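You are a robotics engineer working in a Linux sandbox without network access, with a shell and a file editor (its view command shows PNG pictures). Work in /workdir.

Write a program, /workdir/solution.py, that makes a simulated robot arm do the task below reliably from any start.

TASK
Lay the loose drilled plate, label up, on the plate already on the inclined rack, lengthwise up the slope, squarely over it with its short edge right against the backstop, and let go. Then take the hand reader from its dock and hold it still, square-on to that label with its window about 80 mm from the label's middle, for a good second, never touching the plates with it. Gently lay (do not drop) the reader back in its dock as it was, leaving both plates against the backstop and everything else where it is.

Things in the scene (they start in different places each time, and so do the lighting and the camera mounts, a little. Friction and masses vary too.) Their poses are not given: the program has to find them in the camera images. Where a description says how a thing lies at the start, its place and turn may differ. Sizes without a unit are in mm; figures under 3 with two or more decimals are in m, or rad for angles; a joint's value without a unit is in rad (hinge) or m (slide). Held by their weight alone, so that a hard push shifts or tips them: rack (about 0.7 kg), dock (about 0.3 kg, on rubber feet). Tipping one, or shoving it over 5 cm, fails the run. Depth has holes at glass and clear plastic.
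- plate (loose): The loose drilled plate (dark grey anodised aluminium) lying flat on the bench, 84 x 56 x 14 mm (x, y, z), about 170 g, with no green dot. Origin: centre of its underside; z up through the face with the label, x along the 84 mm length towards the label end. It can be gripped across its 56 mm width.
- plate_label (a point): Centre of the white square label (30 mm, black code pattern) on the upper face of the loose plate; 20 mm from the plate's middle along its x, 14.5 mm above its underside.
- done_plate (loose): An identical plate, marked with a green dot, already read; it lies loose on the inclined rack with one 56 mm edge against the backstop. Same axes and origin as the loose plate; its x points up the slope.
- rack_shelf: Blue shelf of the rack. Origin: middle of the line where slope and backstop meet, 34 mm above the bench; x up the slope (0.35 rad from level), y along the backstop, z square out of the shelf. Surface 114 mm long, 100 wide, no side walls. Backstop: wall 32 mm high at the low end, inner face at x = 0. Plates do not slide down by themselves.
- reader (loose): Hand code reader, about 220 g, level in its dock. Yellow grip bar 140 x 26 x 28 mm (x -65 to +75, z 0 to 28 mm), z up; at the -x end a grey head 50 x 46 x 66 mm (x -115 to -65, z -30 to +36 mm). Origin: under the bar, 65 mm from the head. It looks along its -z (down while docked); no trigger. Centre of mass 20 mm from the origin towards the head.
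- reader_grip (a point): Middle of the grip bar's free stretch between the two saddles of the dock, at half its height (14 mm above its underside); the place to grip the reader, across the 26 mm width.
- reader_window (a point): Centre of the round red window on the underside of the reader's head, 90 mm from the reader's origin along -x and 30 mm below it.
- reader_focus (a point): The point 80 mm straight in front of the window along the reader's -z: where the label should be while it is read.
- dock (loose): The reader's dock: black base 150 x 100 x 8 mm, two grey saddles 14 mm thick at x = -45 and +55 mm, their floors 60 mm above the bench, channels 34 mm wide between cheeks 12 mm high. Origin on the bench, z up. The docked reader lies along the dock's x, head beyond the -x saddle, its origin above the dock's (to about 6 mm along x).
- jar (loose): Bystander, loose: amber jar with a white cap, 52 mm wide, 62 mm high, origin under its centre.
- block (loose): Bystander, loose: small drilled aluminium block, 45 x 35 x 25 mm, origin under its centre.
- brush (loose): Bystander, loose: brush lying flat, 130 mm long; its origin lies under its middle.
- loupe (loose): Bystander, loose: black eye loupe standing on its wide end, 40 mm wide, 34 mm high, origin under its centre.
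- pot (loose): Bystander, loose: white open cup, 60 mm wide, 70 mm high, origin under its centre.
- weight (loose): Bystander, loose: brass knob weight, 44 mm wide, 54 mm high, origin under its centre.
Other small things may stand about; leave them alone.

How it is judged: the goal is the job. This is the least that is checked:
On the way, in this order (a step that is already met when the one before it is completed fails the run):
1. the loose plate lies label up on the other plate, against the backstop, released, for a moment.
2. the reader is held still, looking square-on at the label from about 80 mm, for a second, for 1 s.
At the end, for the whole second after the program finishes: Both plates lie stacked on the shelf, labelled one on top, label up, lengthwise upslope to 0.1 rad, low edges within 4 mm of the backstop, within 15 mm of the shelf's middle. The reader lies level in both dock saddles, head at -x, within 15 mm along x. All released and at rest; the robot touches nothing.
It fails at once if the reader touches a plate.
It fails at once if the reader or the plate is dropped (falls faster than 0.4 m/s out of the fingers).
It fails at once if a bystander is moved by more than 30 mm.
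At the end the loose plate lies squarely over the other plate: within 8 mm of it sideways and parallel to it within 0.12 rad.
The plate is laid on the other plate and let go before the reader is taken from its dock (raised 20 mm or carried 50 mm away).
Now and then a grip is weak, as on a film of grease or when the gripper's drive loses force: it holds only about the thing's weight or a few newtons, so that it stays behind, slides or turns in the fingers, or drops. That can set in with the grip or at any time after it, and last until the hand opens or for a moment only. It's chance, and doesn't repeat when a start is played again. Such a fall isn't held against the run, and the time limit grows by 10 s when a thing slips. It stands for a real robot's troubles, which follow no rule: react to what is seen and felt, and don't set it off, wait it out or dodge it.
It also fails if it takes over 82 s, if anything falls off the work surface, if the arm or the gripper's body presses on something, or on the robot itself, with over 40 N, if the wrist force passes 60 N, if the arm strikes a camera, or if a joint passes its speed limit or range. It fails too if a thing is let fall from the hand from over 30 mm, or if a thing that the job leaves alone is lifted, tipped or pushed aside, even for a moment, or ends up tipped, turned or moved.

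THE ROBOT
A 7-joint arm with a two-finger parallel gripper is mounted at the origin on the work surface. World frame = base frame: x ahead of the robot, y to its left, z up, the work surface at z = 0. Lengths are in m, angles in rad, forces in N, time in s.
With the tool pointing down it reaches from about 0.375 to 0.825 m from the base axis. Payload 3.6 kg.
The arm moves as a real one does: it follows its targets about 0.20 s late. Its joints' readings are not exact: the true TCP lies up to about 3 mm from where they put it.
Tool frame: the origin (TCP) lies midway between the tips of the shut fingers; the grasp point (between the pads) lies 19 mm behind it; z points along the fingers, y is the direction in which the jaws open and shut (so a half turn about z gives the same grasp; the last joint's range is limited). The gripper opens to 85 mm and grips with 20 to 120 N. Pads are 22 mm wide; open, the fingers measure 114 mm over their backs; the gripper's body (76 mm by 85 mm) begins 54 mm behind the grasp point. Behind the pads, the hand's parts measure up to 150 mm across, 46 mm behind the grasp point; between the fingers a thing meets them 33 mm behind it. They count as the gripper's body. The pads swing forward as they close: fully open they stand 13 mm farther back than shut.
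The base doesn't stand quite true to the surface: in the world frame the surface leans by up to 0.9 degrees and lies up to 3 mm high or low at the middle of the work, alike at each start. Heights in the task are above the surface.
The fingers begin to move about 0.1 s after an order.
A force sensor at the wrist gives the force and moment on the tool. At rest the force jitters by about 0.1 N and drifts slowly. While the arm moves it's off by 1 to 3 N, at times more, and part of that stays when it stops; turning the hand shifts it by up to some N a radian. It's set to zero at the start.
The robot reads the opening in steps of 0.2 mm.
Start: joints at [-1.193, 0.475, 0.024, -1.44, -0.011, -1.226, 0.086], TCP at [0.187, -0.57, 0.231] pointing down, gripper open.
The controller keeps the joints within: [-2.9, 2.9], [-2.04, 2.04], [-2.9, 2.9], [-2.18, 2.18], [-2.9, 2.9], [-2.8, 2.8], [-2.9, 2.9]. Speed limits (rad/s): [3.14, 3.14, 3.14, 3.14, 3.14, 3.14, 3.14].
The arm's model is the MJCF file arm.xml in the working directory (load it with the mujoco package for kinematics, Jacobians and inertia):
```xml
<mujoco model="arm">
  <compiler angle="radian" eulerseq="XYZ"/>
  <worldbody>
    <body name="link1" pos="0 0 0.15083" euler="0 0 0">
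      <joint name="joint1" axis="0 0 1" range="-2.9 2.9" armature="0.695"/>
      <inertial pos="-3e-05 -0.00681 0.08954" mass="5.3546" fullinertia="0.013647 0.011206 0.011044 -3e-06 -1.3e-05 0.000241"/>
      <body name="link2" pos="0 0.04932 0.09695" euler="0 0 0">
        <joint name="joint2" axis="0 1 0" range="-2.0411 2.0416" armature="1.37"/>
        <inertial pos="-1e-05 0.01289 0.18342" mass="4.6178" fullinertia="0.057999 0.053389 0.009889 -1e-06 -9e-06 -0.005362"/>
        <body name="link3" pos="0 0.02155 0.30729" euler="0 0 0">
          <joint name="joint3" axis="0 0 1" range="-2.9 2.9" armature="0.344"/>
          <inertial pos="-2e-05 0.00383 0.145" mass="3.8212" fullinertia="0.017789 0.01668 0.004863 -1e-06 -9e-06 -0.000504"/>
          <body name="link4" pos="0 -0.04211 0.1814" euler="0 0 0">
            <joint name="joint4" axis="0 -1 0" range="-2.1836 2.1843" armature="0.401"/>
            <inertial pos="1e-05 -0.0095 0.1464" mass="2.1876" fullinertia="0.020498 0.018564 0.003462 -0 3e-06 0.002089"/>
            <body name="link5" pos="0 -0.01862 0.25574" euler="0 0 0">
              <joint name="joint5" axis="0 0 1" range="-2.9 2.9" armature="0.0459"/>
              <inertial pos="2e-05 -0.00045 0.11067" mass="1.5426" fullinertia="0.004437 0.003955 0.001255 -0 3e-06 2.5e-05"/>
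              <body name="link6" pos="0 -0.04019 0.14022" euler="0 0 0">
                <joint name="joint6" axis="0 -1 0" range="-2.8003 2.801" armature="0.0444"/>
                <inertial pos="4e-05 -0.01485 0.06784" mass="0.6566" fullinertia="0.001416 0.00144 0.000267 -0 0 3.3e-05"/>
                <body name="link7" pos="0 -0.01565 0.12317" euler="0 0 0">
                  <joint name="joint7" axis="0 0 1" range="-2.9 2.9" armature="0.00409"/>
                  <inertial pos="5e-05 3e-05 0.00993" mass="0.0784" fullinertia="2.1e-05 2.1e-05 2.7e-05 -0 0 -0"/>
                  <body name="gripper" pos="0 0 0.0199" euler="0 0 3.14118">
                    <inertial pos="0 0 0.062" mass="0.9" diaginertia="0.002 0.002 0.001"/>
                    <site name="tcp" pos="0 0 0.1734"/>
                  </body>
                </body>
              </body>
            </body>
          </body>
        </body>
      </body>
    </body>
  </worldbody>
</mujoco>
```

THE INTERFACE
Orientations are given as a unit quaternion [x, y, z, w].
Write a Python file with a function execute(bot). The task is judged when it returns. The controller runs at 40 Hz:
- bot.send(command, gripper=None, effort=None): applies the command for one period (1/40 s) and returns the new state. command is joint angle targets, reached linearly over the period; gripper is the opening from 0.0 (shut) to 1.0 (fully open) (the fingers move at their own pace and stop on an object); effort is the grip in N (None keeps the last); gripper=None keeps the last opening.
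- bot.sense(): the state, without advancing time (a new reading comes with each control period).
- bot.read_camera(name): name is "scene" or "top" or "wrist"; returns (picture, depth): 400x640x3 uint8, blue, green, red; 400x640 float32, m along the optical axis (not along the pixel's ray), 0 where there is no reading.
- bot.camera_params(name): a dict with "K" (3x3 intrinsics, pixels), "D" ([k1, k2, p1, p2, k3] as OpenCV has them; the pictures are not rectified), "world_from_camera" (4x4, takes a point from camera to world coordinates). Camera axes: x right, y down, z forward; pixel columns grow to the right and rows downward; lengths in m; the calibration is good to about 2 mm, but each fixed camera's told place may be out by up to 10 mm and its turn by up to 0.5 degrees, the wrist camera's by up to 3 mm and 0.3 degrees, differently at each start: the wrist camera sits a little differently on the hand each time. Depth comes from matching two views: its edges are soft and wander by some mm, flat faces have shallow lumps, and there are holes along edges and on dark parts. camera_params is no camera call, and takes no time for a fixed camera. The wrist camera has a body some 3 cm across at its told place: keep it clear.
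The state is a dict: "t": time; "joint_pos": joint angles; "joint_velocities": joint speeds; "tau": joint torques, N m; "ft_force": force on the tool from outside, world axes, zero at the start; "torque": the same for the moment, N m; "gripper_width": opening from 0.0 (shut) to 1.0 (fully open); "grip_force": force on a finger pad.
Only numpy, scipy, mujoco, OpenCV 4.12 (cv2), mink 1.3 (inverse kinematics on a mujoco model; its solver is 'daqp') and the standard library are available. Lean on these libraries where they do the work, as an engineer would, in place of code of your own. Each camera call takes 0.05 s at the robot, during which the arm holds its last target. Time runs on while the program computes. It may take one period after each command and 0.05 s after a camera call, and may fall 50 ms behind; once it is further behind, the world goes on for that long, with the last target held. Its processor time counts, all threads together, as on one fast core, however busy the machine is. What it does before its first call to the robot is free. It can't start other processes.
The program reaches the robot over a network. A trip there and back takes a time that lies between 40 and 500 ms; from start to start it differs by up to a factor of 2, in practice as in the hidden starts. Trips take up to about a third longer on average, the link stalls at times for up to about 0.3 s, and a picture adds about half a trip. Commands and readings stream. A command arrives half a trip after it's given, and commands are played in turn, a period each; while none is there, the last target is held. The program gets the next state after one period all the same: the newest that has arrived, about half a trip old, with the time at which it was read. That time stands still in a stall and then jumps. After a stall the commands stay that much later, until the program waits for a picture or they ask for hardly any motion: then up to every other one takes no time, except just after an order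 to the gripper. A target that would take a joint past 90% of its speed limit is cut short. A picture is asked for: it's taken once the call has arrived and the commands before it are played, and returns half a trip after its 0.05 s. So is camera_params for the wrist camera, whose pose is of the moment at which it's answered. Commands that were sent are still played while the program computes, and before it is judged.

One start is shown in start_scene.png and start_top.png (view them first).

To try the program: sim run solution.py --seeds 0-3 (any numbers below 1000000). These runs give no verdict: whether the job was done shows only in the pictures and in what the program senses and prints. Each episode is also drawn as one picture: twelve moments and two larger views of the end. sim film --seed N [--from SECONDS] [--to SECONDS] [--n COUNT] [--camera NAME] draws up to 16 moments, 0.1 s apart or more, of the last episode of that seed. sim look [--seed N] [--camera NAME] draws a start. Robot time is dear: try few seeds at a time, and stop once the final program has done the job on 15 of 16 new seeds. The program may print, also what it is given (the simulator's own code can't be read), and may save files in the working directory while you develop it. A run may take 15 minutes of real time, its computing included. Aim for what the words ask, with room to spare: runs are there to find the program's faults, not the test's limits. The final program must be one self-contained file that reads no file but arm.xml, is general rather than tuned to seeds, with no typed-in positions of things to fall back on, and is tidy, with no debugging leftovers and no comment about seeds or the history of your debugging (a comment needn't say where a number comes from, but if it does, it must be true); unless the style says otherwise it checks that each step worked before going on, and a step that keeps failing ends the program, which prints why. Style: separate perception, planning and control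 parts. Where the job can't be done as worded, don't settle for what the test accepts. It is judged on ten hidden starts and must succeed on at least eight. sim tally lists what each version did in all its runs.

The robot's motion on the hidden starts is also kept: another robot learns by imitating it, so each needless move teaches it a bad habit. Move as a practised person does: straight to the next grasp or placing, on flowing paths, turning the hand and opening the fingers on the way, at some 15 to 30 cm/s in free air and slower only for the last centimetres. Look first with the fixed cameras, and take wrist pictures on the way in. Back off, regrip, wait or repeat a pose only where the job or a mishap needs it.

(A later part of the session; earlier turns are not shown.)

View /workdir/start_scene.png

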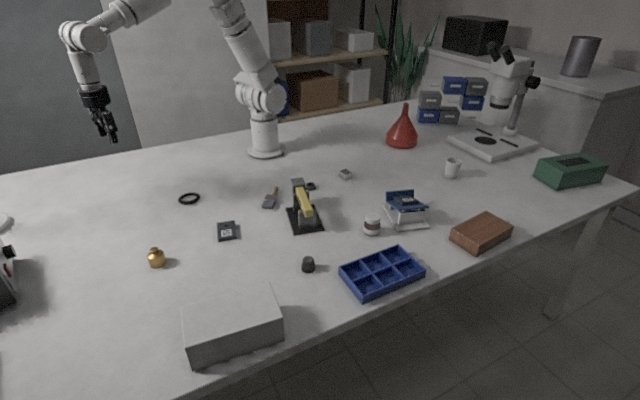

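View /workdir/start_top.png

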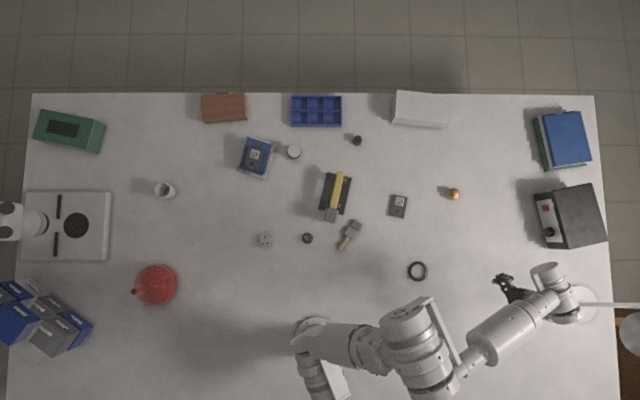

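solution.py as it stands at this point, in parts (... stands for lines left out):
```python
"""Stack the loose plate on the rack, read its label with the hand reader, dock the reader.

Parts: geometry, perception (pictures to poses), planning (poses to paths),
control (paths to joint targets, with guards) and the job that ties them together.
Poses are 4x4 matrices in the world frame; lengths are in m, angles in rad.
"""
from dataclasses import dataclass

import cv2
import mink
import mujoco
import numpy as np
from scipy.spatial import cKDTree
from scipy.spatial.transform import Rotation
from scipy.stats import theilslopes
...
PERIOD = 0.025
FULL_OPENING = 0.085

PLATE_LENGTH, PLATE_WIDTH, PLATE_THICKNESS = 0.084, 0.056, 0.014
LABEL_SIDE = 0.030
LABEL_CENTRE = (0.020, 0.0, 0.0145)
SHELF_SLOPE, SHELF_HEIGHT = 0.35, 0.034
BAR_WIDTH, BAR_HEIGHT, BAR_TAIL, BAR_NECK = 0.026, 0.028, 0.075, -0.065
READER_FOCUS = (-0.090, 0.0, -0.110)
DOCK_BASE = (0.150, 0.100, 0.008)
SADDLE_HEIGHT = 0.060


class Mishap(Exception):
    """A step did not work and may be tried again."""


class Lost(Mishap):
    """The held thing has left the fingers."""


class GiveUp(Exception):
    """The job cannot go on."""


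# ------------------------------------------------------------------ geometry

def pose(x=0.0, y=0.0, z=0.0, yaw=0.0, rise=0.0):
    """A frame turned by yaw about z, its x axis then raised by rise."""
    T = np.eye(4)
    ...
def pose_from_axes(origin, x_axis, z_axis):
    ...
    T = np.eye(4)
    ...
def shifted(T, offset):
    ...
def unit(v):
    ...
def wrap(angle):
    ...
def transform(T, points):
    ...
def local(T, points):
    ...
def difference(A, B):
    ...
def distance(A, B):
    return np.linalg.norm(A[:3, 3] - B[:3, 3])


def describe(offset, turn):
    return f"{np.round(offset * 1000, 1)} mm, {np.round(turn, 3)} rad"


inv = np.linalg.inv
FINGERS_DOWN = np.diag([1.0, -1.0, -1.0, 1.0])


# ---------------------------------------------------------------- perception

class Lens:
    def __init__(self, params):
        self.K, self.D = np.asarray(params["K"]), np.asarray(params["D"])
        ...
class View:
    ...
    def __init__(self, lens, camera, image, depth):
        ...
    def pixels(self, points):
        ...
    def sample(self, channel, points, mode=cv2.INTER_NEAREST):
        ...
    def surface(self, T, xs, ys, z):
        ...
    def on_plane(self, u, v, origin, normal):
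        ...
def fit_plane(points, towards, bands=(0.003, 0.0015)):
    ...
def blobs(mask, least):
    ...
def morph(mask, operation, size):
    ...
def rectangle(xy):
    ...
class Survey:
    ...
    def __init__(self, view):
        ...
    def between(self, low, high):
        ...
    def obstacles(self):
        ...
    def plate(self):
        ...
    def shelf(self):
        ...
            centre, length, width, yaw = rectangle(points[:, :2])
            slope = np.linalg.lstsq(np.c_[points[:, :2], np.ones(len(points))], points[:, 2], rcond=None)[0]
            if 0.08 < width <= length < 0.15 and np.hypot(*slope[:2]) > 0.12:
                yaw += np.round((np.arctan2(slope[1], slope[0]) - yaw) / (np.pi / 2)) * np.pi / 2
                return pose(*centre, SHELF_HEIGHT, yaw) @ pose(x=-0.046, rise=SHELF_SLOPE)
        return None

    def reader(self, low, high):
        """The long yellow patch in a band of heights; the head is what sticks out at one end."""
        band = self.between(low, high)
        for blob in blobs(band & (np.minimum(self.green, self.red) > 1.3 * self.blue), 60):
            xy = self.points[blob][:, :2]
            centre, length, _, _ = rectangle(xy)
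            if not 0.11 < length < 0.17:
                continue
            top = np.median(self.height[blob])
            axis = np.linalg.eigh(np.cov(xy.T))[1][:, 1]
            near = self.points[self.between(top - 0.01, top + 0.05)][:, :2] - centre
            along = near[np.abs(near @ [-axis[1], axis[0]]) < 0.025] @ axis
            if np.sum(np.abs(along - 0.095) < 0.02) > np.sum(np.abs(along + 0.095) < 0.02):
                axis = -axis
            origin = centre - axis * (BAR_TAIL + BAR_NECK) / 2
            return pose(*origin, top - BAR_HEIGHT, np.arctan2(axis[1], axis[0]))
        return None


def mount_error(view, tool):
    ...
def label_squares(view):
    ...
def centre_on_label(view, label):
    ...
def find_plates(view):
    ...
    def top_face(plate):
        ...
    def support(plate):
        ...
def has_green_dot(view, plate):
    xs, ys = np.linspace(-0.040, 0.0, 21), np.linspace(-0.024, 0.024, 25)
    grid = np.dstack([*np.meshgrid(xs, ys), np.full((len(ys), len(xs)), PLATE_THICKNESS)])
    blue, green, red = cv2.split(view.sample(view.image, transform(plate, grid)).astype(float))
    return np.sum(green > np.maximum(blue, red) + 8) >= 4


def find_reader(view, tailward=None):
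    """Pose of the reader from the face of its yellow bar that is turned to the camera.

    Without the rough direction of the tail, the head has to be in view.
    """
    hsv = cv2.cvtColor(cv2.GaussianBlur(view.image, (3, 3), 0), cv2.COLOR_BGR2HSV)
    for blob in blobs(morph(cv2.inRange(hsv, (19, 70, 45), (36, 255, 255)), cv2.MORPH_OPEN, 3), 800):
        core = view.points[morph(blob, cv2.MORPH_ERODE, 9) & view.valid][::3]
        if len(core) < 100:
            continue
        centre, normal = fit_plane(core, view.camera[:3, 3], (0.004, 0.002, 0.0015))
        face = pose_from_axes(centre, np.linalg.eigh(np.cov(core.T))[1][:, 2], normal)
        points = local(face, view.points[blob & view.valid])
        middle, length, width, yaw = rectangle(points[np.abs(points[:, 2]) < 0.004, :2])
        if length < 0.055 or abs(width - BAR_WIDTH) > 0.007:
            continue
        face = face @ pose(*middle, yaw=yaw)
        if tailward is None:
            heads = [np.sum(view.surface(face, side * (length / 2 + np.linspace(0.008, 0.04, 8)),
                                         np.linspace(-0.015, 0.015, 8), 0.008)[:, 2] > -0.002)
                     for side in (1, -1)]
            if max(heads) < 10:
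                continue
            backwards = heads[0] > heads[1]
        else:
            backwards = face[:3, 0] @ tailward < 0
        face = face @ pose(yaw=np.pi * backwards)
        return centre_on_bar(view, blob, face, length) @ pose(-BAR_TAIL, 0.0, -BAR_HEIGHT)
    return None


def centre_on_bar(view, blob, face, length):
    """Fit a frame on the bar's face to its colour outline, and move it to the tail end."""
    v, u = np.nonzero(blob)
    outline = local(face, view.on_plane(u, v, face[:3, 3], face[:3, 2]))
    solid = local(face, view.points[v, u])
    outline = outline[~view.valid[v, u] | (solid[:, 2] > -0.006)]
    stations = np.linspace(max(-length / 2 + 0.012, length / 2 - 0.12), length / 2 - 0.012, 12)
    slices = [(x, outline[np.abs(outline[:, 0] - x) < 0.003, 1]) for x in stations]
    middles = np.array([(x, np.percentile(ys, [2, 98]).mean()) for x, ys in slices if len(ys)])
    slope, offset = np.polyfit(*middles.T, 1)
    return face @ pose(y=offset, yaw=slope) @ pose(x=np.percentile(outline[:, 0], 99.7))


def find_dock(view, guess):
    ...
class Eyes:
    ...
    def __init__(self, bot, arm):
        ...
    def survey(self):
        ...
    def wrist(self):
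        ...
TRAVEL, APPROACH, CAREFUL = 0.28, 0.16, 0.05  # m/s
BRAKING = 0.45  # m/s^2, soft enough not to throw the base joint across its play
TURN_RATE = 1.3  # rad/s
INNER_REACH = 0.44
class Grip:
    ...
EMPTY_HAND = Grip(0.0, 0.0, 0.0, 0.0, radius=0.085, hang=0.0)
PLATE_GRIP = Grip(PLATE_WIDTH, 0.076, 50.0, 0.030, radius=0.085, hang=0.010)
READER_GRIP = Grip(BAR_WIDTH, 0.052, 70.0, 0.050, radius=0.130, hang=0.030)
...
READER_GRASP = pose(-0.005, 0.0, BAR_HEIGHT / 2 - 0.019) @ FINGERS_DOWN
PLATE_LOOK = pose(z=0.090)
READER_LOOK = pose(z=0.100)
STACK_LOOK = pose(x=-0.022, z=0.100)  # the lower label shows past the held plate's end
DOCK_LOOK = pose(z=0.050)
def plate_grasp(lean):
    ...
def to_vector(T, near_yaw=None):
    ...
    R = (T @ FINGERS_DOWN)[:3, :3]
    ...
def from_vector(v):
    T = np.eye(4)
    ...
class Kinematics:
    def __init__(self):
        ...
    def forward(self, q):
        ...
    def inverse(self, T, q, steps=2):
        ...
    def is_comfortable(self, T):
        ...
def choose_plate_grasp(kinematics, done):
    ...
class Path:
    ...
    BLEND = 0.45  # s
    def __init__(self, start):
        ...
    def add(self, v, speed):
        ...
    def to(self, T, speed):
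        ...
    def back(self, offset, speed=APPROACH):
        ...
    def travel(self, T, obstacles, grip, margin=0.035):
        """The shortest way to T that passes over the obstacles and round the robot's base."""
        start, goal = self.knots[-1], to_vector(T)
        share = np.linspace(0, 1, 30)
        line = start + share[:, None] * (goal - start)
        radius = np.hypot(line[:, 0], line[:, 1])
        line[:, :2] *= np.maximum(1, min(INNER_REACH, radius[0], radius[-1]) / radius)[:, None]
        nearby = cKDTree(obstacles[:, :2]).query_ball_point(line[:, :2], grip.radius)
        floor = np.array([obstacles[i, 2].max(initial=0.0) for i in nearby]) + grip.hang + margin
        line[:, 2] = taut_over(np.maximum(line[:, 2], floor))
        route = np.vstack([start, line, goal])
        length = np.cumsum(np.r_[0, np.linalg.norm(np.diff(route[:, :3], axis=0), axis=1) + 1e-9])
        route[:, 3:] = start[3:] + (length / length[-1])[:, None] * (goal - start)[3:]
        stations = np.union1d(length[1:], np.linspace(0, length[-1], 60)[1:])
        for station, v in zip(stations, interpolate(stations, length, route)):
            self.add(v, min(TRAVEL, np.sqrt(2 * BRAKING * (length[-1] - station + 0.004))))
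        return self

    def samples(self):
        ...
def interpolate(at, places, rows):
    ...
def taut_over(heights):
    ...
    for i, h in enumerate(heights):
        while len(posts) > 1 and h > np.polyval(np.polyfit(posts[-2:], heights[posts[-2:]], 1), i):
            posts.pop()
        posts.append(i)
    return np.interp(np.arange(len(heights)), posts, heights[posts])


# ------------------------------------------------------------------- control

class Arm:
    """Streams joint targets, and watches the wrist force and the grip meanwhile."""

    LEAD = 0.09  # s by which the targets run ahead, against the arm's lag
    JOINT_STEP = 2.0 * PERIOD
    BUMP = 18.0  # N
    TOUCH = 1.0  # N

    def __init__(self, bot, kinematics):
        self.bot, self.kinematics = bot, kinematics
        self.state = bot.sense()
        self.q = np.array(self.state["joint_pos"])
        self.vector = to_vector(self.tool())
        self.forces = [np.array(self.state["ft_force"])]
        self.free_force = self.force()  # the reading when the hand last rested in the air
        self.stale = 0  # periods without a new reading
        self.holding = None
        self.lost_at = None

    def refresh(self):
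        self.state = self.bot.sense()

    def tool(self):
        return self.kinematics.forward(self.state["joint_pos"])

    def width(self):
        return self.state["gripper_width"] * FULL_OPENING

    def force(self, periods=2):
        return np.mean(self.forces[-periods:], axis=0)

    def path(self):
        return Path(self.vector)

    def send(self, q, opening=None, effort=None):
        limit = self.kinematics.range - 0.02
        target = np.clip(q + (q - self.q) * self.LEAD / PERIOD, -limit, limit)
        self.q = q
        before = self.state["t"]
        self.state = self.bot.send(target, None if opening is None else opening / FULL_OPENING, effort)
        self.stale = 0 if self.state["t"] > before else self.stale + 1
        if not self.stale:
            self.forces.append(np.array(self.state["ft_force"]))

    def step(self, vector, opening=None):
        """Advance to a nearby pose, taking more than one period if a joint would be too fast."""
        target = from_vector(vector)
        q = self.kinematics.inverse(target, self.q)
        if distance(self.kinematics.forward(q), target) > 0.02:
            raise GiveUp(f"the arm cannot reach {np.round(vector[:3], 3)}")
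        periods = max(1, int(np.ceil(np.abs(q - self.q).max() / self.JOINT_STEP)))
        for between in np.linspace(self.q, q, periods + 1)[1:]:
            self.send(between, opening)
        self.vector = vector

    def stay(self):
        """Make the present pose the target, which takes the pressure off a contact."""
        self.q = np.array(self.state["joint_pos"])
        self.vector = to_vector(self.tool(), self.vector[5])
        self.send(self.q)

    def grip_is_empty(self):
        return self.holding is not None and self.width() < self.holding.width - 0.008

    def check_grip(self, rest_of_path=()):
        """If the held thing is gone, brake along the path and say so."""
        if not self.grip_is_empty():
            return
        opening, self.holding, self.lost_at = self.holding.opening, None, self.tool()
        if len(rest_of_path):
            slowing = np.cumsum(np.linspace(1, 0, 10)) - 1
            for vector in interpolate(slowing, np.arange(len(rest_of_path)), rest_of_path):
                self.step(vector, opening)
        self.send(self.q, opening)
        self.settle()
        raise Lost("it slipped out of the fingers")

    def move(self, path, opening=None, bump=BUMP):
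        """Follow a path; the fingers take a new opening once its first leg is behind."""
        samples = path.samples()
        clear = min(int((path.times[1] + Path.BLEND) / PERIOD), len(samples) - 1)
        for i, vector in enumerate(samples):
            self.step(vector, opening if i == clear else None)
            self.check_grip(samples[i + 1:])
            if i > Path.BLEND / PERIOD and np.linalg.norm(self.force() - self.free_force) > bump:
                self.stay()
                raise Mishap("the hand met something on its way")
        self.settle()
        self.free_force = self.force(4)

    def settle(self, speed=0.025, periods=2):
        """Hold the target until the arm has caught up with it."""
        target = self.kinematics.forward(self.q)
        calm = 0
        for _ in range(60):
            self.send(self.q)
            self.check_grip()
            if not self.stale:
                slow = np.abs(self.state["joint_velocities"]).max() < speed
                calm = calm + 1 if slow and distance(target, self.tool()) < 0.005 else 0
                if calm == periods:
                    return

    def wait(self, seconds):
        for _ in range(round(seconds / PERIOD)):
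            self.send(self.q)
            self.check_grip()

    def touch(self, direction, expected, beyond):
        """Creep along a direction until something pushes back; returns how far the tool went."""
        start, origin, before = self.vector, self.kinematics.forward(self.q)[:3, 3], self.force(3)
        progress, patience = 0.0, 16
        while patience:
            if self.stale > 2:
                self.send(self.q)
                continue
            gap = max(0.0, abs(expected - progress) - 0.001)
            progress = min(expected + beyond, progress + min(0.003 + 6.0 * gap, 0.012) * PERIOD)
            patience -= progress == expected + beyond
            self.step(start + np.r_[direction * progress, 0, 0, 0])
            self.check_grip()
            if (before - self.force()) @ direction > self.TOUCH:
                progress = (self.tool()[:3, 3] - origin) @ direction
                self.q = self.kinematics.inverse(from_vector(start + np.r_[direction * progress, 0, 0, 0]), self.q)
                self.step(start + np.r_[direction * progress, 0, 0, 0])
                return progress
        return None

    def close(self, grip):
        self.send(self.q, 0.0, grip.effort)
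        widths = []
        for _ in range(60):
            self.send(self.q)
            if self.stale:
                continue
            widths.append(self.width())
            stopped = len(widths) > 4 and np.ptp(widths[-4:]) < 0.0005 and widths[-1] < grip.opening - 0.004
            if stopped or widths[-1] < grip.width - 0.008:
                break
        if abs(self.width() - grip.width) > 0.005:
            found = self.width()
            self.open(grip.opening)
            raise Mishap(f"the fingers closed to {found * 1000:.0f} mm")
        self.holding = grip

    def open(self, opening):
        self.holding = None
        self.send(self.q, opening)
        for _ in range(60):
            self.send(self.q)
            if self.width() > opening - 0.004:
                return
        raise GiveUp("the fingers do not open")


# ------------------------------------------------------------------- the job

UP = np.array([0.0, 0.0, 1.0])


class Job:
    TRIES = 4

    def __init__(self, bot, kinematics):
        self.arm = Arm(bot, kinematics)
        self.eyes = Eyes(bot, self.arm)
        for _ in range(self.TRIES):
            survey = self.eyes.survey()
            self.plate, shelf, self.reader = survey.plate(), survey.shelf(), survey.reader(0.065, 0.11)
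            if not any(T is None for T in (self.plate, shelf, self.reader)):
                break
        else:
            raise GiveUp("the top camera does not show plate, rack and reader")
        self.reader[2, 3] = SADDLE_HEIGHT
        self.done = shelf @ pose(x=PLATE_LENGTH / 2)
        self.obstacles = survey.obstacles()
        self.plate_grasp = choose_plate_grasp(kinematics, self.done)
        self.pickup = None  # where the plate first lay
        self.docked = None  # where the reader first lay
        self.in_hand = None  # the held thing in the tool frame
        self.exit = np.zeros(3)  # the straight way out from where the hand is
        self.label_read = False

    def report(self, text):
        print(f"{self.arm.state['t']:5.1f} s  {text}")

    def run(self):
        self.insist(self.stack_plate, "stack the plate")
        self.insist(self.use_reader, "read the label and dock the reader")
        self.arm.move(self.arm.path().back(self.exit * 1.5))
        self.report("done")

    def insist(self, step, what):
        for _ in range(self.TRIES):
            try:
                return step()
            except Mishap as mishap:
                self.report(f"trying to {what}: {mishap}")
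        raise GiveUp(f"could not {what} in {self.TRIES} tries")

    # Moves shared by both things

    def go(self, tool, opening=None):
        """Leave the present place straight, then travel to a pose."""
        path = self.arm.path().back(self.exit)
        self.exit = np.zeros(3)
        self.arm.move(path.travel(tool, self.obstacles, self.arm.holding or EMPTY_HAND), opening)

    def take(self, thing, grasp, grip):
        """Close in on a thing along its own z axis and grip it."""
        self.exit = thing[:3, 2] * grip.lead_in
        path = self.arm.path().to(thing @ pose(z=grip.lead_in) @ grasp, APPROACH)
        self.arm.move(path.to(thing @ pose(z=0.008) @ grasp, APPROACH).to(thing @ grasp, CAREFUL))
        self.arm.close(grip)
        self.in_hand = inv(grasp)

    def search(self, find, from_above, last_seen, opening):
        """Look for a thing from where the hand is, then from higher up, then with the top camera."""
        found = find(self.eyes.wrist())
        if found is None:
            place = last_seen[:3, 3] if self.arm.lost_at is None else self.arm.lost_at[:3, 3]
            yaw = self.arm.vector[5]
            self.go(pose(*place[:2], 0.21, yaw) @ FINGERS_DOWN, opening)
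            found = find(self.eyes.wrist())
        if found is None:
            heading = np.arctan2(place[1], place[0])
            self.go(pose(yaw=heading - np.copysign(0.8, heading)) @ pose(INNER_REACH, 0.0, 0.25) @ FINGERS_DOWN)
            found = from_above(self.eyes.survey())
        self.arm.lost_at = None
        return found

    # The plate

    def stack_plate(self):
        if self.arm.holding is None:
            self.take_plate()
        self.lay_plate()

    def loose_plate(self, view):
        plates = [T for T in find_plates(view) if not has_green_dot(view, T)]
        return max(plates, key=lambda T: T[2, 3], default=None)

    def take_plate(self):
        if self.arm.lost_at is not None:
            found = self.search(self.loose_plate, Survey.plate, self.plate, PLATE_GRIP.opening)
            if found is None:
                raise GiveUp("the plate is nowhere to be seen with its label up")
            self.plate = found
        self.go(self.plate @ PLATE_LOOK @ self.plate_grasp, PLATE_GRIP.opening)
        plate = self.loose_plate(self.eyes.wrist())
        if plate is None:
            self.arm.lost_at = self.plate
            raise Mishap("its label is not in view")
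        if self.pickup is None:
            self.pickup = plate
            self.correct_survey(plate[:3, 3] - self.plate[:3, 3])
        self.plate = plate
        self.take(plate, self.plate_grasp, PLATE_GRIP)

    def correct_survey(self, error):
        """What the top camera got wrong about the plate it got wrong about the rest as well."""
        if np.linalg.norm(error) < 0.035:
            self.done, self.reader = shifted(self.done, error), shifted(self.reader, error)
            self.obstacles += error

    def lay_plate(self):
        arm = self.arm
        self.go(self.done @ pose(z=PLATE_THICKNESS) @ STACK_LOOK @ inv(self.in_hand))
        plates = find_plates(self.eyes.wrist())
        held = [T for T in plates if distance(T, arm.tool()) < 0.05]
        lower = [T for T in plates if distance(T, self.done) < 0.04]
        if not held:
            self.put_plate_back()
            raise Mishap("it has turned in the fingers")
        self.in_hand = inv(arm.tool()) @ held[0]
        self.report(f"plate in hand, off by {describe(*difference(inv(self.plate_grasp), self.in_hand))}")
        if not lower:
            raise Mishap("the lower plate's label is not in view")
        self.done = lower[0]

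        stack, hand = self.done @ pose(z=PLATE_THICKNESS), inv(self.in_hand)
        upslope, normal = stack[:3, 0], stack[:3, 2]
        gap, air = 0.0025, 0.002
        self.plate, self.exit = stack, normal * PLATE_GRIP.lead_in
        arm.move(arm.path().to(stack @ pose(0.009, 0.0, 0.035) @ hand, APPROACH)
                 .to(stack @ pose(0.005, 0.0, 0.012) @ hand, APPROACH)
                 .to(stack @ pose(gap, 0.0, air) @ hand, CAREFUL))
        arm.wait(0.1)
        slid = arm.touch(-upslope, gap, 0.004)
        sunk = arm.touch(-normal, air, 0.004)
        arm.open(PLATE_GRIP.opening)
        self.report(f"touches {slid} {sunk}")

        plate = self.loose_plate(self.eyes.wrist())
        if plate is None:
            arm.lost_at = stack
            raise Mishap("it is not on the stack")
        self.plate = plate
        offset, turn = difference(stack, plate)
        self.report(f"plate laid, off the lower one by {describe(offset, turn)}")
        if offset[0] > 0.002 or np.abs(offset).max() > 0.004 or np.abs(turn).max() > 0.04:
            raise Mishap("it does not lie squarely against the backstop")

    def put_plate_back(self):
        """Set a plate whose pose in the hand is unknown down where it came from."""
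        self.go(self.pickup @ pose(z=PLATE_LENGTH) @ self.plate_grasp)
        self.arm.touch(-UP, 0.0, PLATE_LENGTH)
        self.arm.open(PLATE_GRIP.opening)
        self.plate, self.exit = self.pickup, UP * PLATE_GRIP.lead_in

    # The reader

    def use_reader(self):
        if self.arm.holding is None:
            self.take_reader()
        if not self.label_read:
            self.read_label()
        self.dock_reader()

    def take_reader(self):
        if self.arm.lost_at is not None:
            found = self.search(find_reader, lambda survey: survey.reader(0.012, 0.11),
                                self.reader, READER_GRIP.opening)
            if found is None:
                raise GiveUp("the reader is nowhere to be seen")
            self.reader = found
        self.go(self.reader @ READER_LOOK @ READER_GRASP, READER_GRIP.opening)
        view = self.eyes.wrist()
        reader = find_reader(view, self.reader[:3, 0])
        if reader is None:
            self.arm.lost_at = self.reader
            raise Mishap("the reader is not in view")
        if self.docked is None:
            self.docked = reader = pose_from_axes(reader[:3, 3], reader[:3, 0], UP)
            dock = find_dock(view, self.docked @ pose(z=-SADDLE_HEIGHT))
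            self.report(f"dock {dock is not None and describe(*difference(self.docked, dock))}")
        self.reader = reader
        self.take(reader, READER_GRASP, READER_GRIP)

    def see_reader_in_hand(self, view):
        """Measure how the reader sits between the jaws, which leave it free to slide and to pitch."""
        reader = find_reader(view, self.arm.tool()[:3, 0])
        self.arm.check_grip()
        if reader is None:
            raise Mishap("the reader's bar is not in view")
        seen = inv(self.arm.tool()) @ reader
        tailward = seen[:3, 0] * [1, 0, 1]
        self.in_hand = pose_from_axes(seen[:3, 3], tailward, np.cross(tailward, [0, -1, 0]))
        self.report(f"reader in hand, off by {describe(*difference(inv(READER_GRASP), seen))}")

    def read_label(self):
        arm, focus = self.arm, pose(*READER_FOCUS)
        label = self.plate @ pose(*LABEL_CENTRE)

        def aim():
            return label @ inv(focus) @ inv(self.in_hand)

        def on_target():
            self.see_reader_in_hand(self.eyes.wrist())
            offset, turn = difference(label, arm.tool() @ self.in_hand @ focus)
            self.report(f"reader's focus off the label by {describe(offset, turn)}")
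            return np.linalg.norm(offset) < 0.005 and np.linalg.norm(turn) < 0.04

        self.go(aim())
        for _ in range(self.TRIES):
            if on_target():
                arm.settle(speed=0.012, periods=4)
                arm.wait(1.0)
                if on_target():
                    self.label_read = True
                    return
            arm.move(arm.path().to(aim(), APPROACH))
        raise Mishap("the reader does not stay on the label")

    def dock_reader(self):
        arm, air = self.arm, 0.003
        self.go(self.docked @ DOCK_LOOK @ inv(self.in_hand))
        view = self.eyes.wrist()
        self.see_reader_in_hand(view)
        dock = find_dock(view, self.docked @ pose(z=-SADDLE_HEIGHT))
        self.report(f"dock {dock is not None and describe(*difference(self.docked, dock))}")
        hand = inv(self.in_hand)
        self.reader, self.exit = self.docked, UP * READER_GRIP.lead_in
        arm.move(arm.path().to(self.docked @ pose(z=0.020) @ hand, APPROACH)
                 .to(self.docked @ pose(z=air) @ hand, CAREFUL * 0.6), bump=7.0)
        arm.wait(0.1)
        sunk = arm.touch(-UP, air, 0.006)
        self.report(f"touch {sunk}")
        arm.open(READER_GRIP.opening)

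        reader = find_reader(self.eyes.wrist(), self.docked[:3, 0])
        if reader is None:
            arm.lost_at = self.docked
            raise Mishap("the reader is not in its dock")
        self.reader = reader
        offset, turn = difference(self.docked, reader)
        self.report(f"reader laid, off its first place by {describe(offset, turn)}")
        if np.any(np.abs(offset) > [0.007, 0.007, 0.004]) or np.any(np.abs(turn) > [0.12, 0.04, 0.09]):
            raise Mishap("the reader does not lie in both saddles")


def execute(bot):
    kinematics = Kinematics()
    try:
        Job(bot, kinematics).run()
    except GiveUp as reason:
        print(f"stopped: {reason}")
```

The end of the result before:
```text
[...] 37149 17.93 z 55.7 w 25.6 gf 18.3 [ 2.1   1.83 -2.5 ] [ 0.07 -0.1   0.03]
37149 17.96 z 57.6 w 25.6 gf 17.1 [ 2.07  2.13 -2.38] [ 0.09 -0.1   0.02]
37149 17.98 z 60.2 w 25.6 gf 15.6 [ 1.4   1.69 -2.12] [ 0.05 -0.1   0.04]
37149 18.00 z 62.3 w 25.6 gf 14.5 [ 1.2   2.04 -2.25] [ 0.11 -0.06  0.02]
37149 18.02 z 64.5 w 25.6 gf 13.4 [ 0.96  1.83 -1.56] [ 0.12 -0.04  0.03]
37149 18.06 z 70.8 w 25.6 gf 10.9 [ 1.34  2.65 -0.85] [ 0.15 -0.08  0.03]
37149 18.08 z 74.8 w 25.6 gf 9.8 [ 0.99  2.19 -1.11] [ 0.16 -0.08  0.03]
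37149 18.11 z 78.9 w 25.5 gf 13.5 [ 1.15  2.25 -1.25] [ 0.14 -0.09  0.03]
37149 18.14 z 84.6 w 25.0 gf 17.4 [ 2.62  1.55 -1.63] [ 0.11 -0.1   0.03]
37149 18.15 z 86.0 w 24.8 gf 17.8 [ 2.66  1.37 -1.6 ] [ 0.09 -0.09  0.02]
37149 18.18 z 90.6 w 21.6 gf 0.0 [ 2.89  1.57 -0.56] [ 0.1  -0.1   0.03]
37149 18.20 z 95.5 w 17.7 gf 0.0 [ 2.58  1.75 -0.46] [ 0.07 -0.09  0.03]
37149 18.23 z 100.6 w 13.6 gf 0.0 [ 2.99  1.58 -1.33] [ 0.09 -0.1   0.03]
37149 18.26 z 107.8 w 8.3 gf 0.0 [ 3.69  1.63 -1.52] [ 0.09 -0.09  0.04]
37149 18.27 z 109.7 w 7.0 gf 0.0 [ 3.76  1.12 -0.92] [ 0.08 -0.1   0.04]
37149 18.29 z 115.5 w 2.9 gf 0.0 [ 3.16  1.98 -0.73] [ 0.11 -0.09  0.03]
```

```bash
cd /workdir; python - <<'E'
s=open('solution.py').read()
def rep(a,b):
    global s
    assert s.count(a)==1,(s.count(a),a)
    s=s.replace(a,b)
rep('''class Lost(Mishap):
    """The held thing has left the fingers."""
''','''class Lost(Mishap):
    """The held thing has left the fingers."""


class WeakGrip(Mishap):
    """The grip has gone slack just as the thing was being lifted."""
''')
rep('''        route[:, 3:] = start[3:] + (length / length[-1])[:, None] * (goal - start)[3:]
''','')
rep('''def centre_on_bar(''','''def is_upright(view, reader):
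    """Whether the face taken for the bar's top is its top: only then is the head low and narrow."""
    xs = np.linspace(-0.105, -0.075, 8)
    crown = view.surface(reader, xs, np.linspace(-0.015, 0.015, 8), HEAD_TOP)[:, 2]
    beside = view.surface(reader, xs, [-0.036, -0.032, 0.032, 0.036], HEAD_TOP)[:, 2]
    return (np.sum(np.abs(crown - HEAD_TOP) < 0.006) >= 8
            and np.sum(np.abs(beside - HEAD_TOP) < 0.006) < 6)


def centre_on_bar(''')
rep("READER_FOCUS =","HEAD_TOP = 0.036\nREADER_FOCUS =")
rep('''def find_reader(''','''def find_loose_plate(view):
    plates = [T for T in find_plates(view) if not has_green_dot(view, T)]
    return max(plates, key=lambda T: T[2, 3], default=None)


def find_reader(''')
i=s.index('# ------------------------------------------------------------------- control')
s=s[:i]+'''# ------------------------------------------------------------------- control

class Arm:
    """Streams joint targets, and watches the wrist force and the grip meanwhile."""

    LEAD = 0.09  # s by which the targets run ahead, against the arm's lag
    JOINT_STEP = 2.0 * PERIOD
    BUMP, TOUCH, TIGHTEST = 18.0, 1.0, 120.0  # N

    def __init__(self, bot, kinematics):
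        self.bot, self.kinematics = bot, kinematics
        self.state = bot.sense()
        self.stale = 0  # periods without a new reading
        self.q = np.array(self.state["joint_pos"])
        self.vector = to_vector(self.tool())
        self.forces = [np.array(self.state["ft_force"])]
        self.free_force = self.force()  # the reading when the hand last rested in the air
        self.holding = None
        self.gripped_at = None

    def refresh(self):
        self.state = self.bot.sense()

    def tool(self):
        return self.kinematics.forward(self.state["joint_pos"])

    def width(self):
        return self.state["gripper_width"] * FULL_OPENING

    def force(self, periods=2):
        return np.mean(self.forces[-periods:], axis=0)

    def grip_is_weak(self):
        return self.holding is not None and self.state["grip_force"] < 0.55 * self.holding.effort

    def path(self):
        return Path(self.vector)

    def send(self, q, opening=None, effort=None):
        limit = self.kinematics.range - 0.02
        target = np.clip(q + (q - self.q) * self.LEAD / PERIOD, -limit, limit)
        if self.grip_is_weak():
            effort = self.TIGHTEST
        before, self.q = self.state["t"], q
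        self.state = self.bot.send(target, None if opening is None else opening / FULL_OPENING, effort)
        self.stale = 0 if self.state["t"] > before else self.stale + 1
        if not self.stale:
            self.forces.append(np.array(self.state["ft_force"]))

    def step(self, vector, opening=None):
        """Advance to a nearby pose, taking more than one period if a joint would be too fast."""
        target = from_vector(vector)
        q = self.kinematics.inverse(target, self.q)
        if distance(self.kinematics.forward(q), target) > 0.02:
            raise GiveUp(f"the arm cannot reach {np.round(vector[:3], 3)}")
        periods = max(1, int(np.ceil(np.abs(q - self.q).max() / self.JOINT_STEP)))
        for between in np.linspace(self.q, q, periods + 1)[1:]:
            self.send(between, opening)
        self.vector = vector

    def rest_at(self, vector):
        """Pull the target back to where a contact was felt, which takes the pressure off it."""
        self.q = self.kinematics.inverse(from_vector(vector), self.q, steps=4)
        self.step(vector)

    def brake(self, rest_of_path, periods, opening=None):
        if len(rest_of_path):
            slowing = np.cumsum(np.linspace(1, 0, periods)) - 1
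            for vector in interpolate(slowing, np.arange(len(rest_of_path)), rest_of_path):
                self.step(vector, opening)
        self.send(self.q, opening)
        self.settle()

    def check_grip(self, rest_of_path=()):
        if self.holding is not None and self.width() < self.holding.width - 0.006:
            opening, self.holding, place = self.holding.opening, None, self.tool()
            self.brake(rest_of_path, 10, opening)
            raise Lost("it slipped out of the fingers", place)

    def move(self, path, opening=None, bump=BUMP, lifting=False):
        """Follow a path; the fingers take a new opening once its first leg is behind."""
        samples = path.samples()
        clear = min(int((path.times[1] + Path.BLEND) / PERIOD), len(samples) - 1)
        for i, vector in enumerate(samples):
            self.step(vector, opening if i == clear else None)
            self.check_grip(samples[i + 1:])
            if lifting and self.grip_is_weak() and i * PERIOD < path.times[1] + Path.BLEND / 2:
                self.brake(samples[i + 1:], 4)
                raise WeakGrip("the grip went slack")
            if i > Path.BLEND / PERIOD and np.linalg.norm(self.force() - self.free_force) > bump:
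                self.rest_at(to_vector(self.tool(), vector[5]))
                raise Mishap("the hand met something on its way")
        self.settle()
        self.free_force = self.force(4)

    def settle(self, joint_speed=0.025, periods=2):
        """Hold the target until the arm has caught up with it and is calm."""
        target, calm = self.kinematics.forward(self.q), 0
        for _ in range(60):
            self.send(self.q)
            self.check_grip()
            if not self.stale:
                slow = np.abs(self.state["joint_velocities"]).max() < joint_speed
                calm = calm + 1 if slow and distance(target, self.tool()) < 0.005 else 0
                if calm == periods:
                    return

    def wait(self, seconds):
        for _ in range(round(seconds / PERIOD)):
            self.send(self.q)
            self.check_grip()

    def touch(self, direction, expected, beyond):
        """Creep along a direction, slowest where contact is expected; True once something pushes back."""
        start, along, before = self.vector, np.r_[direction, 0, 0, 0], self.force(3)
        progress, patience = 0.0, 16
        while patience:
            if self.stale <= 2:
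                gap = max(0.0, abs(expected - progress) - 0.001)
                progress = min(expected + beyond, progress + min(0.003 + 6.0 * gap, 0.012) * PERIOD)
                patience -= progress == expected + beyond
            self.step(start + along * progress)
            self.check_grip()
            if (before - self.force()) @ direction > self.TOUCH:
                self.rest_at(start + along * ((self.tool()[:3, 3] - start[:3]) @ direction))
                return True
        return False

    def close(self, grip):
        self.send(self.q, 0.0, grip.effort)
        widths = []
        for _ in range(60):
            self.send(self.q)
            if not self.stale:
                widths.append(self.width())
                stopped = len(widths) >= 3 and np.ptp(widths[-3:]) < 0.001 and self.state["grip_force"] > 3
                if stopped or widths[-1] < grip.width - 0.008:
                    break
        found = self.width()
        if abs(found - grip.width) > 0.005:
            self.open(grip.opening)
            raise Mishap(f"the fingers closed to {found * 1000:.0f} mm")
        self.holding, self.gripped_at = grip, self.tool()

    def open(self, opening):
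        self.holding = None
        self.send(self.q, opening)
        for _ in range(60):
            self.send(self.q)
            if self.width() > opening - 0.004:
                return
        raise GiveUp("the fingers do not open")


# ------------------------------------------------------------------- the job

@dataclass
class Thing:
    """What is known of the plate or the reader, and how it is found and taken."""
    name: str
    pose: np.ndarray
    grip: Grip
    grasp: np.ndarray  # the tool in the thing's frame
    look: np.ndarray  # from the grasp to where the wrist picture is taken
    find: Callable  # in a wrist view
    find_from_above: Callable  # in a survey
    first_pose: np.ndarray = None
    in_hand: np.ndarray = None  # the thing in the tool's frame
    lost_at: np.ndarray = None  # where to search, while its pose is in doubt

    def tool_for(self, T):
        """The tool pose that brings the held thing to T."""
        return T @ inv(self.in_hand)


class Job:
    TRIES = 4

    def __init__(self, bot, kinematics):
        self.arm = Arm(bot, kinematics)
        self.eyes = Eyes(bot, self.arm)
        for _ in range(self.TRIES):
            survey = self.eyes.survey()
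            plate, shelf, reader = survey.plate(), survey.shelf(), survey.reader(lowest=0.065)
            if not any(T is None for T in (plate, shelf, reader)):
                break
        else:
            raise GiveUp("the top camera does not show plate, rack and reader")
        reader[2, 3] = SADDLE_HEIGHT
        self.obstacles = survey.obstacles()
        self.lower_plate = shelf @ pose(x=PLATE_LENGTH / 2)
        self.plate = Thing("plate", plate, PLATE_GRIP, choose_plate_grasp(kinematics, self.lower_plate),
                           PLATE_LOOK, find_loose_plate, Survey.plate)
        self.reader = Thing("reader", reader, READER_GRIP, READER_GRASP,
                            READER_LOOK, find_reader, Survey.reader)
        self.seat = None  # where the reader belongs
        self.along_dock = 0.0  # how far from the dock's middle it lay
        self.exit = np.zeros(3)  # the straight way out from where the hand is
        self.label_read = False

    def report(self, text):
        print(f"{self.arm.state['t']:5.1f} s  {text}")

    def run(self):
        self.insist(self.plate, self.stack_plate)
        self.insist(self.reader, self.use_reader)
        self.arm.move(self.arm.path().back(self.exit * 1.5))
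        self.report("done")

    def insist(self, thing, step):
        for _ in range(self.TRIES):
            try:
                return step()
            except Mishap as mishap:
                self.report(f"{thing.name}: {mishap.args[0]}")
                if isinstance(mishap, Lost):
                    thing.lost_at = mishap.args[1]
        raise GiveUp(f"{self.TRIES} tries with the {thing.name} have failed")

    # Moves shared by both things

    def go(self, tool, opening=None, lifting=False):
        """Leave the present place straight, then travel to a pose."""
        path = self.arm.path().back(self.exit)
        path.travel(tool, self.obstacles, self.arm.holding or EMPTY_HAND)
        self.exit = np.zeros(3)
        self.arm.move(path, opening, lifting=lifting)

    def carry(self, thing, T):
        """Bring the held thing to a pose; if the grip gives way at lift-off, put it down again."""
        arm, way_out = self.arm, self.exit
        try:
            self.go(thing.tool_for(T), lifting=way_out.any())
        except WeakGrip:
            self.exit = way_out
            arm.touch(-unit(way_out), distance(arm.gripped_at, arm.tool()), 0.001)
            arm.open(thing.grip.opening)
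            thing.lost_at = thing.pose
            raise

    def sight(self, thing):
        """Bring the hand over a thing and measure its pose; returns the view."""
        if thing.lost_at is not None:
            view = self.search(thing)
            offset, turn = difference(thing.pose @ thing.grasp, self.arm.tool())
            if view is not None and np.hypot(*offset[:2]) < 0.006 and np.linalg.norm(turn) < 0.1:
                return view
        self.go(thing.pose @ thing.look @ thing.grasp, thing.grip.opening)
        view = self.eyes.wrist()
        found = thing.find(view)
        if found is None:
            thing.lost_at = thing.pose
            raise Mishap("it is not in view")
        thing.pose = found
        return view

    def search(self, thing):
        """Look from where the hand is, then from high over the mishap, then with the top camera."""
        x, y = thing.lost_at[:2, 3]
        thing.lost_at = None
        view = self.eyes.wrist()
        found = thing.find(view)
        if found is None:
            self.go(pose(x, y, 0.22, self.arm.vector[5]) @ FINGERS_DOWN, FULL_OPENING)
            view, found = None, thing.find(self.eyes.wrist())
        if found is None:
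            heading = np.arctan2(y, x)
            aside = pose(yaw=heading - np.copysign(0.8, heading)) @ pose(INNER_REACH, 0.0, 0.25)
            self.go(aside @ FINGERS_DOWN)
            found = thing.find_from_above(self.eyes.survey())
        if found is None:
            raise GiveUp(f"the {thing.name} is nowhere to be seen right side up")
        thing.pose = found
        return view

    def take(self, thing):
        """Close in on a thing along its own z axis and grip it."""
        grip, path = thing.grip, self.arm.path()
        if thing.pose[2, 2] < np.cos(0.9):
            raise GiveUp(f"the {thing.name} stands too steeply to be gripped")
        height = local(thing.pose, self.arm.tool()[:3, 3])[2] - thing.grasp[2, 3]
        for level in (grip.lead_in, 0.008):
            if height > level:
                path.to(thing.pose @ pose(z=level) @ thing.grasp, APPROACH)
        self.exit = thing.pose[:3, 2] * grip.lead_in
        self.arm.move(path.to(thing.pose @ thing.grasp, CAREFUL))
        self.arm.close(grip)
        thing.in_hand = inv(thing.grasp)

    def let_go(self, thing, T, find):
        """Open the fingers, and see how far the thing then lies from T."""
        self.arm.open(thing.grip.opening)
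        found = find(self.eyes.wrist())
        if found is None:
            thing.lost_at = T
            raise Mishap("it is not where it was laid")
        thing.pose = found
        offset, turn = difference(T, found)
        self.report(f"{thing.name} laid, off by {describe(offset, turn)}")
        return np.abs(offset), np.abs(turn)

    # The plate

    def stack_plate(self):
        plate = self.plate
        if self.arm.holding is None:
            rough = plate.pose
            self.sight(plate)
            if plate.first_pose is None:
                plate.first_pose = plate.pose
                self.correct_survey(plate.pose[:3, 3] - rough[:3, 3])
            self.take(plate)
        self.carry(plate, self.lower_plate @ pose(z=PLATE_THICKNESS) @ STACK_LOOK)
        self.see_both_plates()
        self.lay_plate()

    def correct_survey(self, error):
        """What the top camera got wrong about the plate it got wrong about the rest as well."""
        if np.linalg.norm(error) < 0.035:
            self.lower_plate = shifted(self.lower_plate, error)
            self.reader.pose = shifted(self.reader.pose, error)
            self.obstacles += error

    def see_both_plates(self):
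        """Measure the held plate and the lower one in one picture, so that the camera's errors cancel."""
        plates, tool = find_plates(self.eyes.wrist()), self.arm.tool()
        self.arm.check_grip()
        held = [inv(tool) @ T for T in plates if distance(T, tool) < 0.05]
        lower = [T for T in plates if distance(T, self.lower_plate) < 0.04]
        if not held or np.linalg.norm(difference(inv(self.plate.grasp), held[0])[1]) > 0.35:
            self.put_plate_back(held)
            raise Mishap("it turned in the fingers")
        self.plate.in_hand = held[0]
        if not lower:
            self.lower_plate = self.lower_plate @ pose(x=-0.008)
            raise Mishap("the lower plate's label is not in view")
        self.lower_plate = lower[0]

    def put_plate_back(self, held):
        """Set a plate that hangs askew down where it came from, to grip it afresh."""
        plate = self.plate
        if held:
            plate.in_hand = held[0]
        height = 0.012 if held else PLATE_LENGTH * 0.7
        self.go(plate.tool_for(plate.first_pose @ pose(z=height)))
        self.arm.touch(-UP, height, 0.003)
        self.arm.open(plate.grip.opening)
        plate.lost_at, self.exit = plate.first_pose, UP * plate.grip.lead_in

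    def lay_plate(self):
        """Come down just short of the backstop, feel for it, then feel for the lower plate."""
        arm, plate = self.arm, self.plate
        stack = self.lower_plate @ pose(z=PLATE_THICKNESS)
        upslope, normal = stack[:3, 0], stack[:3, 2]
        gap, air = 0.0025, 0.002
        arm.move(arm.path().to(plate.tool_for(stack @ pose(0.009, 0.0, 0.035)), APPROACH)
                 .to(plate.tool_for(stack @ pose(0.005, 0.0, 0.012)), APPROACH)
                 .to(plate.tool_for(stack @ pose(gap, 0.0, air)), CAREFUL))
        self.exit = normal * plate.grip.lead_in
        arm.wait(0.1)
        felt_backstop = arm.touch(-upslope, gap, 0.003)
        felt_plate = arm.touch(-normal, air, 0.003)
        self.report(f"backstop felt: {felt_backstop}, lower plate felt: {felt_plate}")
        offset, turn = self.let_go(plate, stack, find_loose_plate)
        if np.any(offset > [0.0025, 0.005, 0.003]) or np.any(turn > 0.05):
            plate.lost_at = plate.pose
            raise Mishap("it does not lie squarely against the backstop")

    # The reader

    def use_reader(self):
        reader = self.reader
        if self.arm.holding is None:
            view = self.sight(reader)
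            if not is_upright(view, reader.pose):
                raise GiveUp("the reader lies on its side or back")
            if self.seat is None:
                self.seat = reader.pose = pose_from_axes(reader.pose[:3, 3], reader.pose[:3, 0], UP)
                dock = find_dock(view, self.seat @ pose(z=-SADDLE_HEIGHT))
                self.along_dock = 0.0 if dock is None else local(dock, self.seat[:3, 3])[0]
            self.take(reader)
        if not self.label_read:
            self.read_label()
        self.dock_reader()
        if not self.label_read:
            reader.lost_at = reader.pose
            raise Mishap("the grip was too slack to hold it still")

    def see_reader_in_hand(self):
        """Measure how the reader sits between the jaws, which leave it free to slide and to pitch."""
        view, tool = self.eyes.wrist(), self.arm.tool()
        self.arm.check_grip()
        found = find_reader(view, tool[:3, 0])
        if found is None:
            raise Mishap("its bar is not in view")
        seen = inv(tool) @ found
        tailward = seen[:3, 0] * [1, 0, 1]
        self.reader.in_hand = pose_from_axes(seen[:3, 3], tailward, np.cross(tailward, [0, -1, 0]))
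        return view

    def read_label(self):
        """Hold the reader on the label for a good second, seen to be on it before and after."""
        arm, reader = self.arm, self.reader
        aim = self.plate.pose @ pose(*LABEL_CENTRE) @ inv(pose(*READER_FOCUS))

        def miss():
            self.see_reader_in_hand()
            return difference(aim @ pose(*READER_FOCUS), arm.tool() @ reader.in_hand @ pose(*READER_FOCUS))

        def is_small(offset, turn):
            return np.linalg.norm(offset) < 0.005 and np.linalg.norm(turn) < 0.04

        self.carry(reader, aim)
        for _ in range(self.TRIES):
            if is_small(*miss()):
                arm.settle(joint_speed=0.012, periods=4)
                arm.wait(1.0)
                if is_small(*(after := miss())):
                    self.report(f"label read, focus off by {describe(*after)}")
                    self.label_read = True
                    return
            if arm.grip_is_weak():
                return
            arm.move(arm.path().to(reader.tool_for(aim), APPROACH))
        raise Mishap("it does not stay on the label")

    def dock_reader(self):
        """Lower the reader into the middle of the channels, as far along the dock as it lay."""
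        arm, reader, air = self.arm, self.reader, 0.003
        self.carry(reader, self.seat @ DOCK_LOOK)
        dock = find_dock(self.see_reader_in_hand(), self.seat @ pose(z=-SADDLE_HEIGHT))
        if dock is not None:
            self.seat = dock @ pose(self.along_dock, 0.0, SADDLE_HEIGHT)
        arm.move(arm.path().to(reader.tool_for(self.seat @ pose(z=0.020)), APPROACH)
                 .to(reader.tool_for(self.seat @ pose(z=air)), CAREFUL * 0.6), bump=7.0)
        self.exit = UP * reader.grip.lead_in
        arm.wait(0.1)
        self.report(f"saddles felt: {arm.touch(-UP, air, 0.004)}")
        offset, turn = self.let_go(reader, self.seat, lambda view: find_reader(view, self.seat[:3, 0]))
        if np.any(offset > [0.007, 0.006, 0.004]) or np.any(turn > [0.12, 0.04, 0.09]):
            reader.lost_at = reader.pose
            raise Mishap("it does not lie in both saddles")


def execute(bot):
    try:
        Job(bot, KINEMATICS).run()
    except GiveUp as reason:
        print(f"stopped: {reason}")
'''
s=s.replace("Job(bot, KINEMATICS)","Job(bot, Kinematics())")
rep("inv = np.linalg.inv\n","inv = np.linalg.inv\nUP = np.array([0.0, 0.0, 1.0])\n")
rep("from dataclasses import dataclass\n","from dataclasses import dataclass\nfrom typing import Callable\n")
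rep('''    def reader(self, low, high):
        """The long yellow patch in a band of heights; the head is what sticks out at one end."""
        band = self.between(low, high)
        for blob in blobs(band & (''','''    def reader(self, lowest=0.015):
        """The long raised yellow patch; the head is what sticks out at one end."""
        for blob in blobs(self.between(lowest, 0.13) & (''')
open('solution.py','w').write(s)
E
cat > t5.py <<'E'
# offline: run the detectors on every logged wrist picture
from solution import *
import pickle,glob,sys
k=Kinematics()
for f in sorted(glob.glob('data/r_*')):
    d=pickle.load(open(f,'rb'));lens=Lens(d['params']['wrist']);M=inv(k.forward(d['pics'][0][3]['joint_pos']))@d['params']['wrist']['world_from_camera']
    o=''
    for n,im,dp,s in d['pics'][2:]:
        if n!='wrist': continue
        v=View(lens,k.forward(s['joint_pos'])@M,im,dp);r=find_reader(v)
        o+=f" [{s['t']:.0f} P{len(find_plates(v))}"+(f" R{'u' if is_upright(v,r) else 'x'}" if r is not None else '')+']'
    print(f,o)
E
python t5.py
```

```text
data/r_05461.pkl  [4 P1] [8 P2] [11 P1] [15 P0 Ru] [21 P0] [22 P0] [26 P0] [28 P0]
data/r_14034.pkl  [4 P1] [8 P2] [11 P1] [14 P0 Ru] [20 P0] [21 P0] [25 P0] [27 P0]
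data/r_28719.pkl  [6 P1] [11 P2 Rx] [15 P1] [16 P1 Ru] [20 P0] [22 P0] [24 P0] [27 P0]
data/r_31812.pkl  [6 P1] [11 P2 Ru] [14 P1] [16 P0 Ru] [20 P0] [21 P0] [23 P0] [26 P0]
data/r_36466.pkl  [5 P1] [11 P2] [15 P1] [17 P0 Ru] [22 P0] [23 P0] [26 P0] [28 P0]
data/r_37149.pkl  [5 P1] [11 P2 Rx] [14 P1] [16 P1 Ru] [19 P0 Ru] [20 P1 Ru] [24 P0] [25 P0] [27 P0] [30 P0]
data/r_53660.pkl  [4 P1] [8 P2] [12 P1] [15 P0 Ru] [21 P0] [22 P0] [26 P0] [28 P0]
data/r_60377.pkl  [5 P1] [10 P2] [14 P1] [17 P0 Ru] [20 P0 Ru] [25 P0] [26 P0] [29 P0] [32 P0]
data/r_62896.pkl  [6 P1] [11 P2] [15 P1] [18 P0 Ru] [21 P0 Ru] [22 P0 Ru] [27 P0] [29 P0] [32 P0] [34 P0]
data/r_86163.pkl  [4 P1] [11 P2] [15 P1] [17 P0 Ru] [22 P0] [23 P0] [25 P0] [28 P0]
data/r_99869.pkl  [5 P1] [11 P2] [14 P1] [17 P0 Ru] [21 P0] [22 P0] [25 P0] [28 P0]
```

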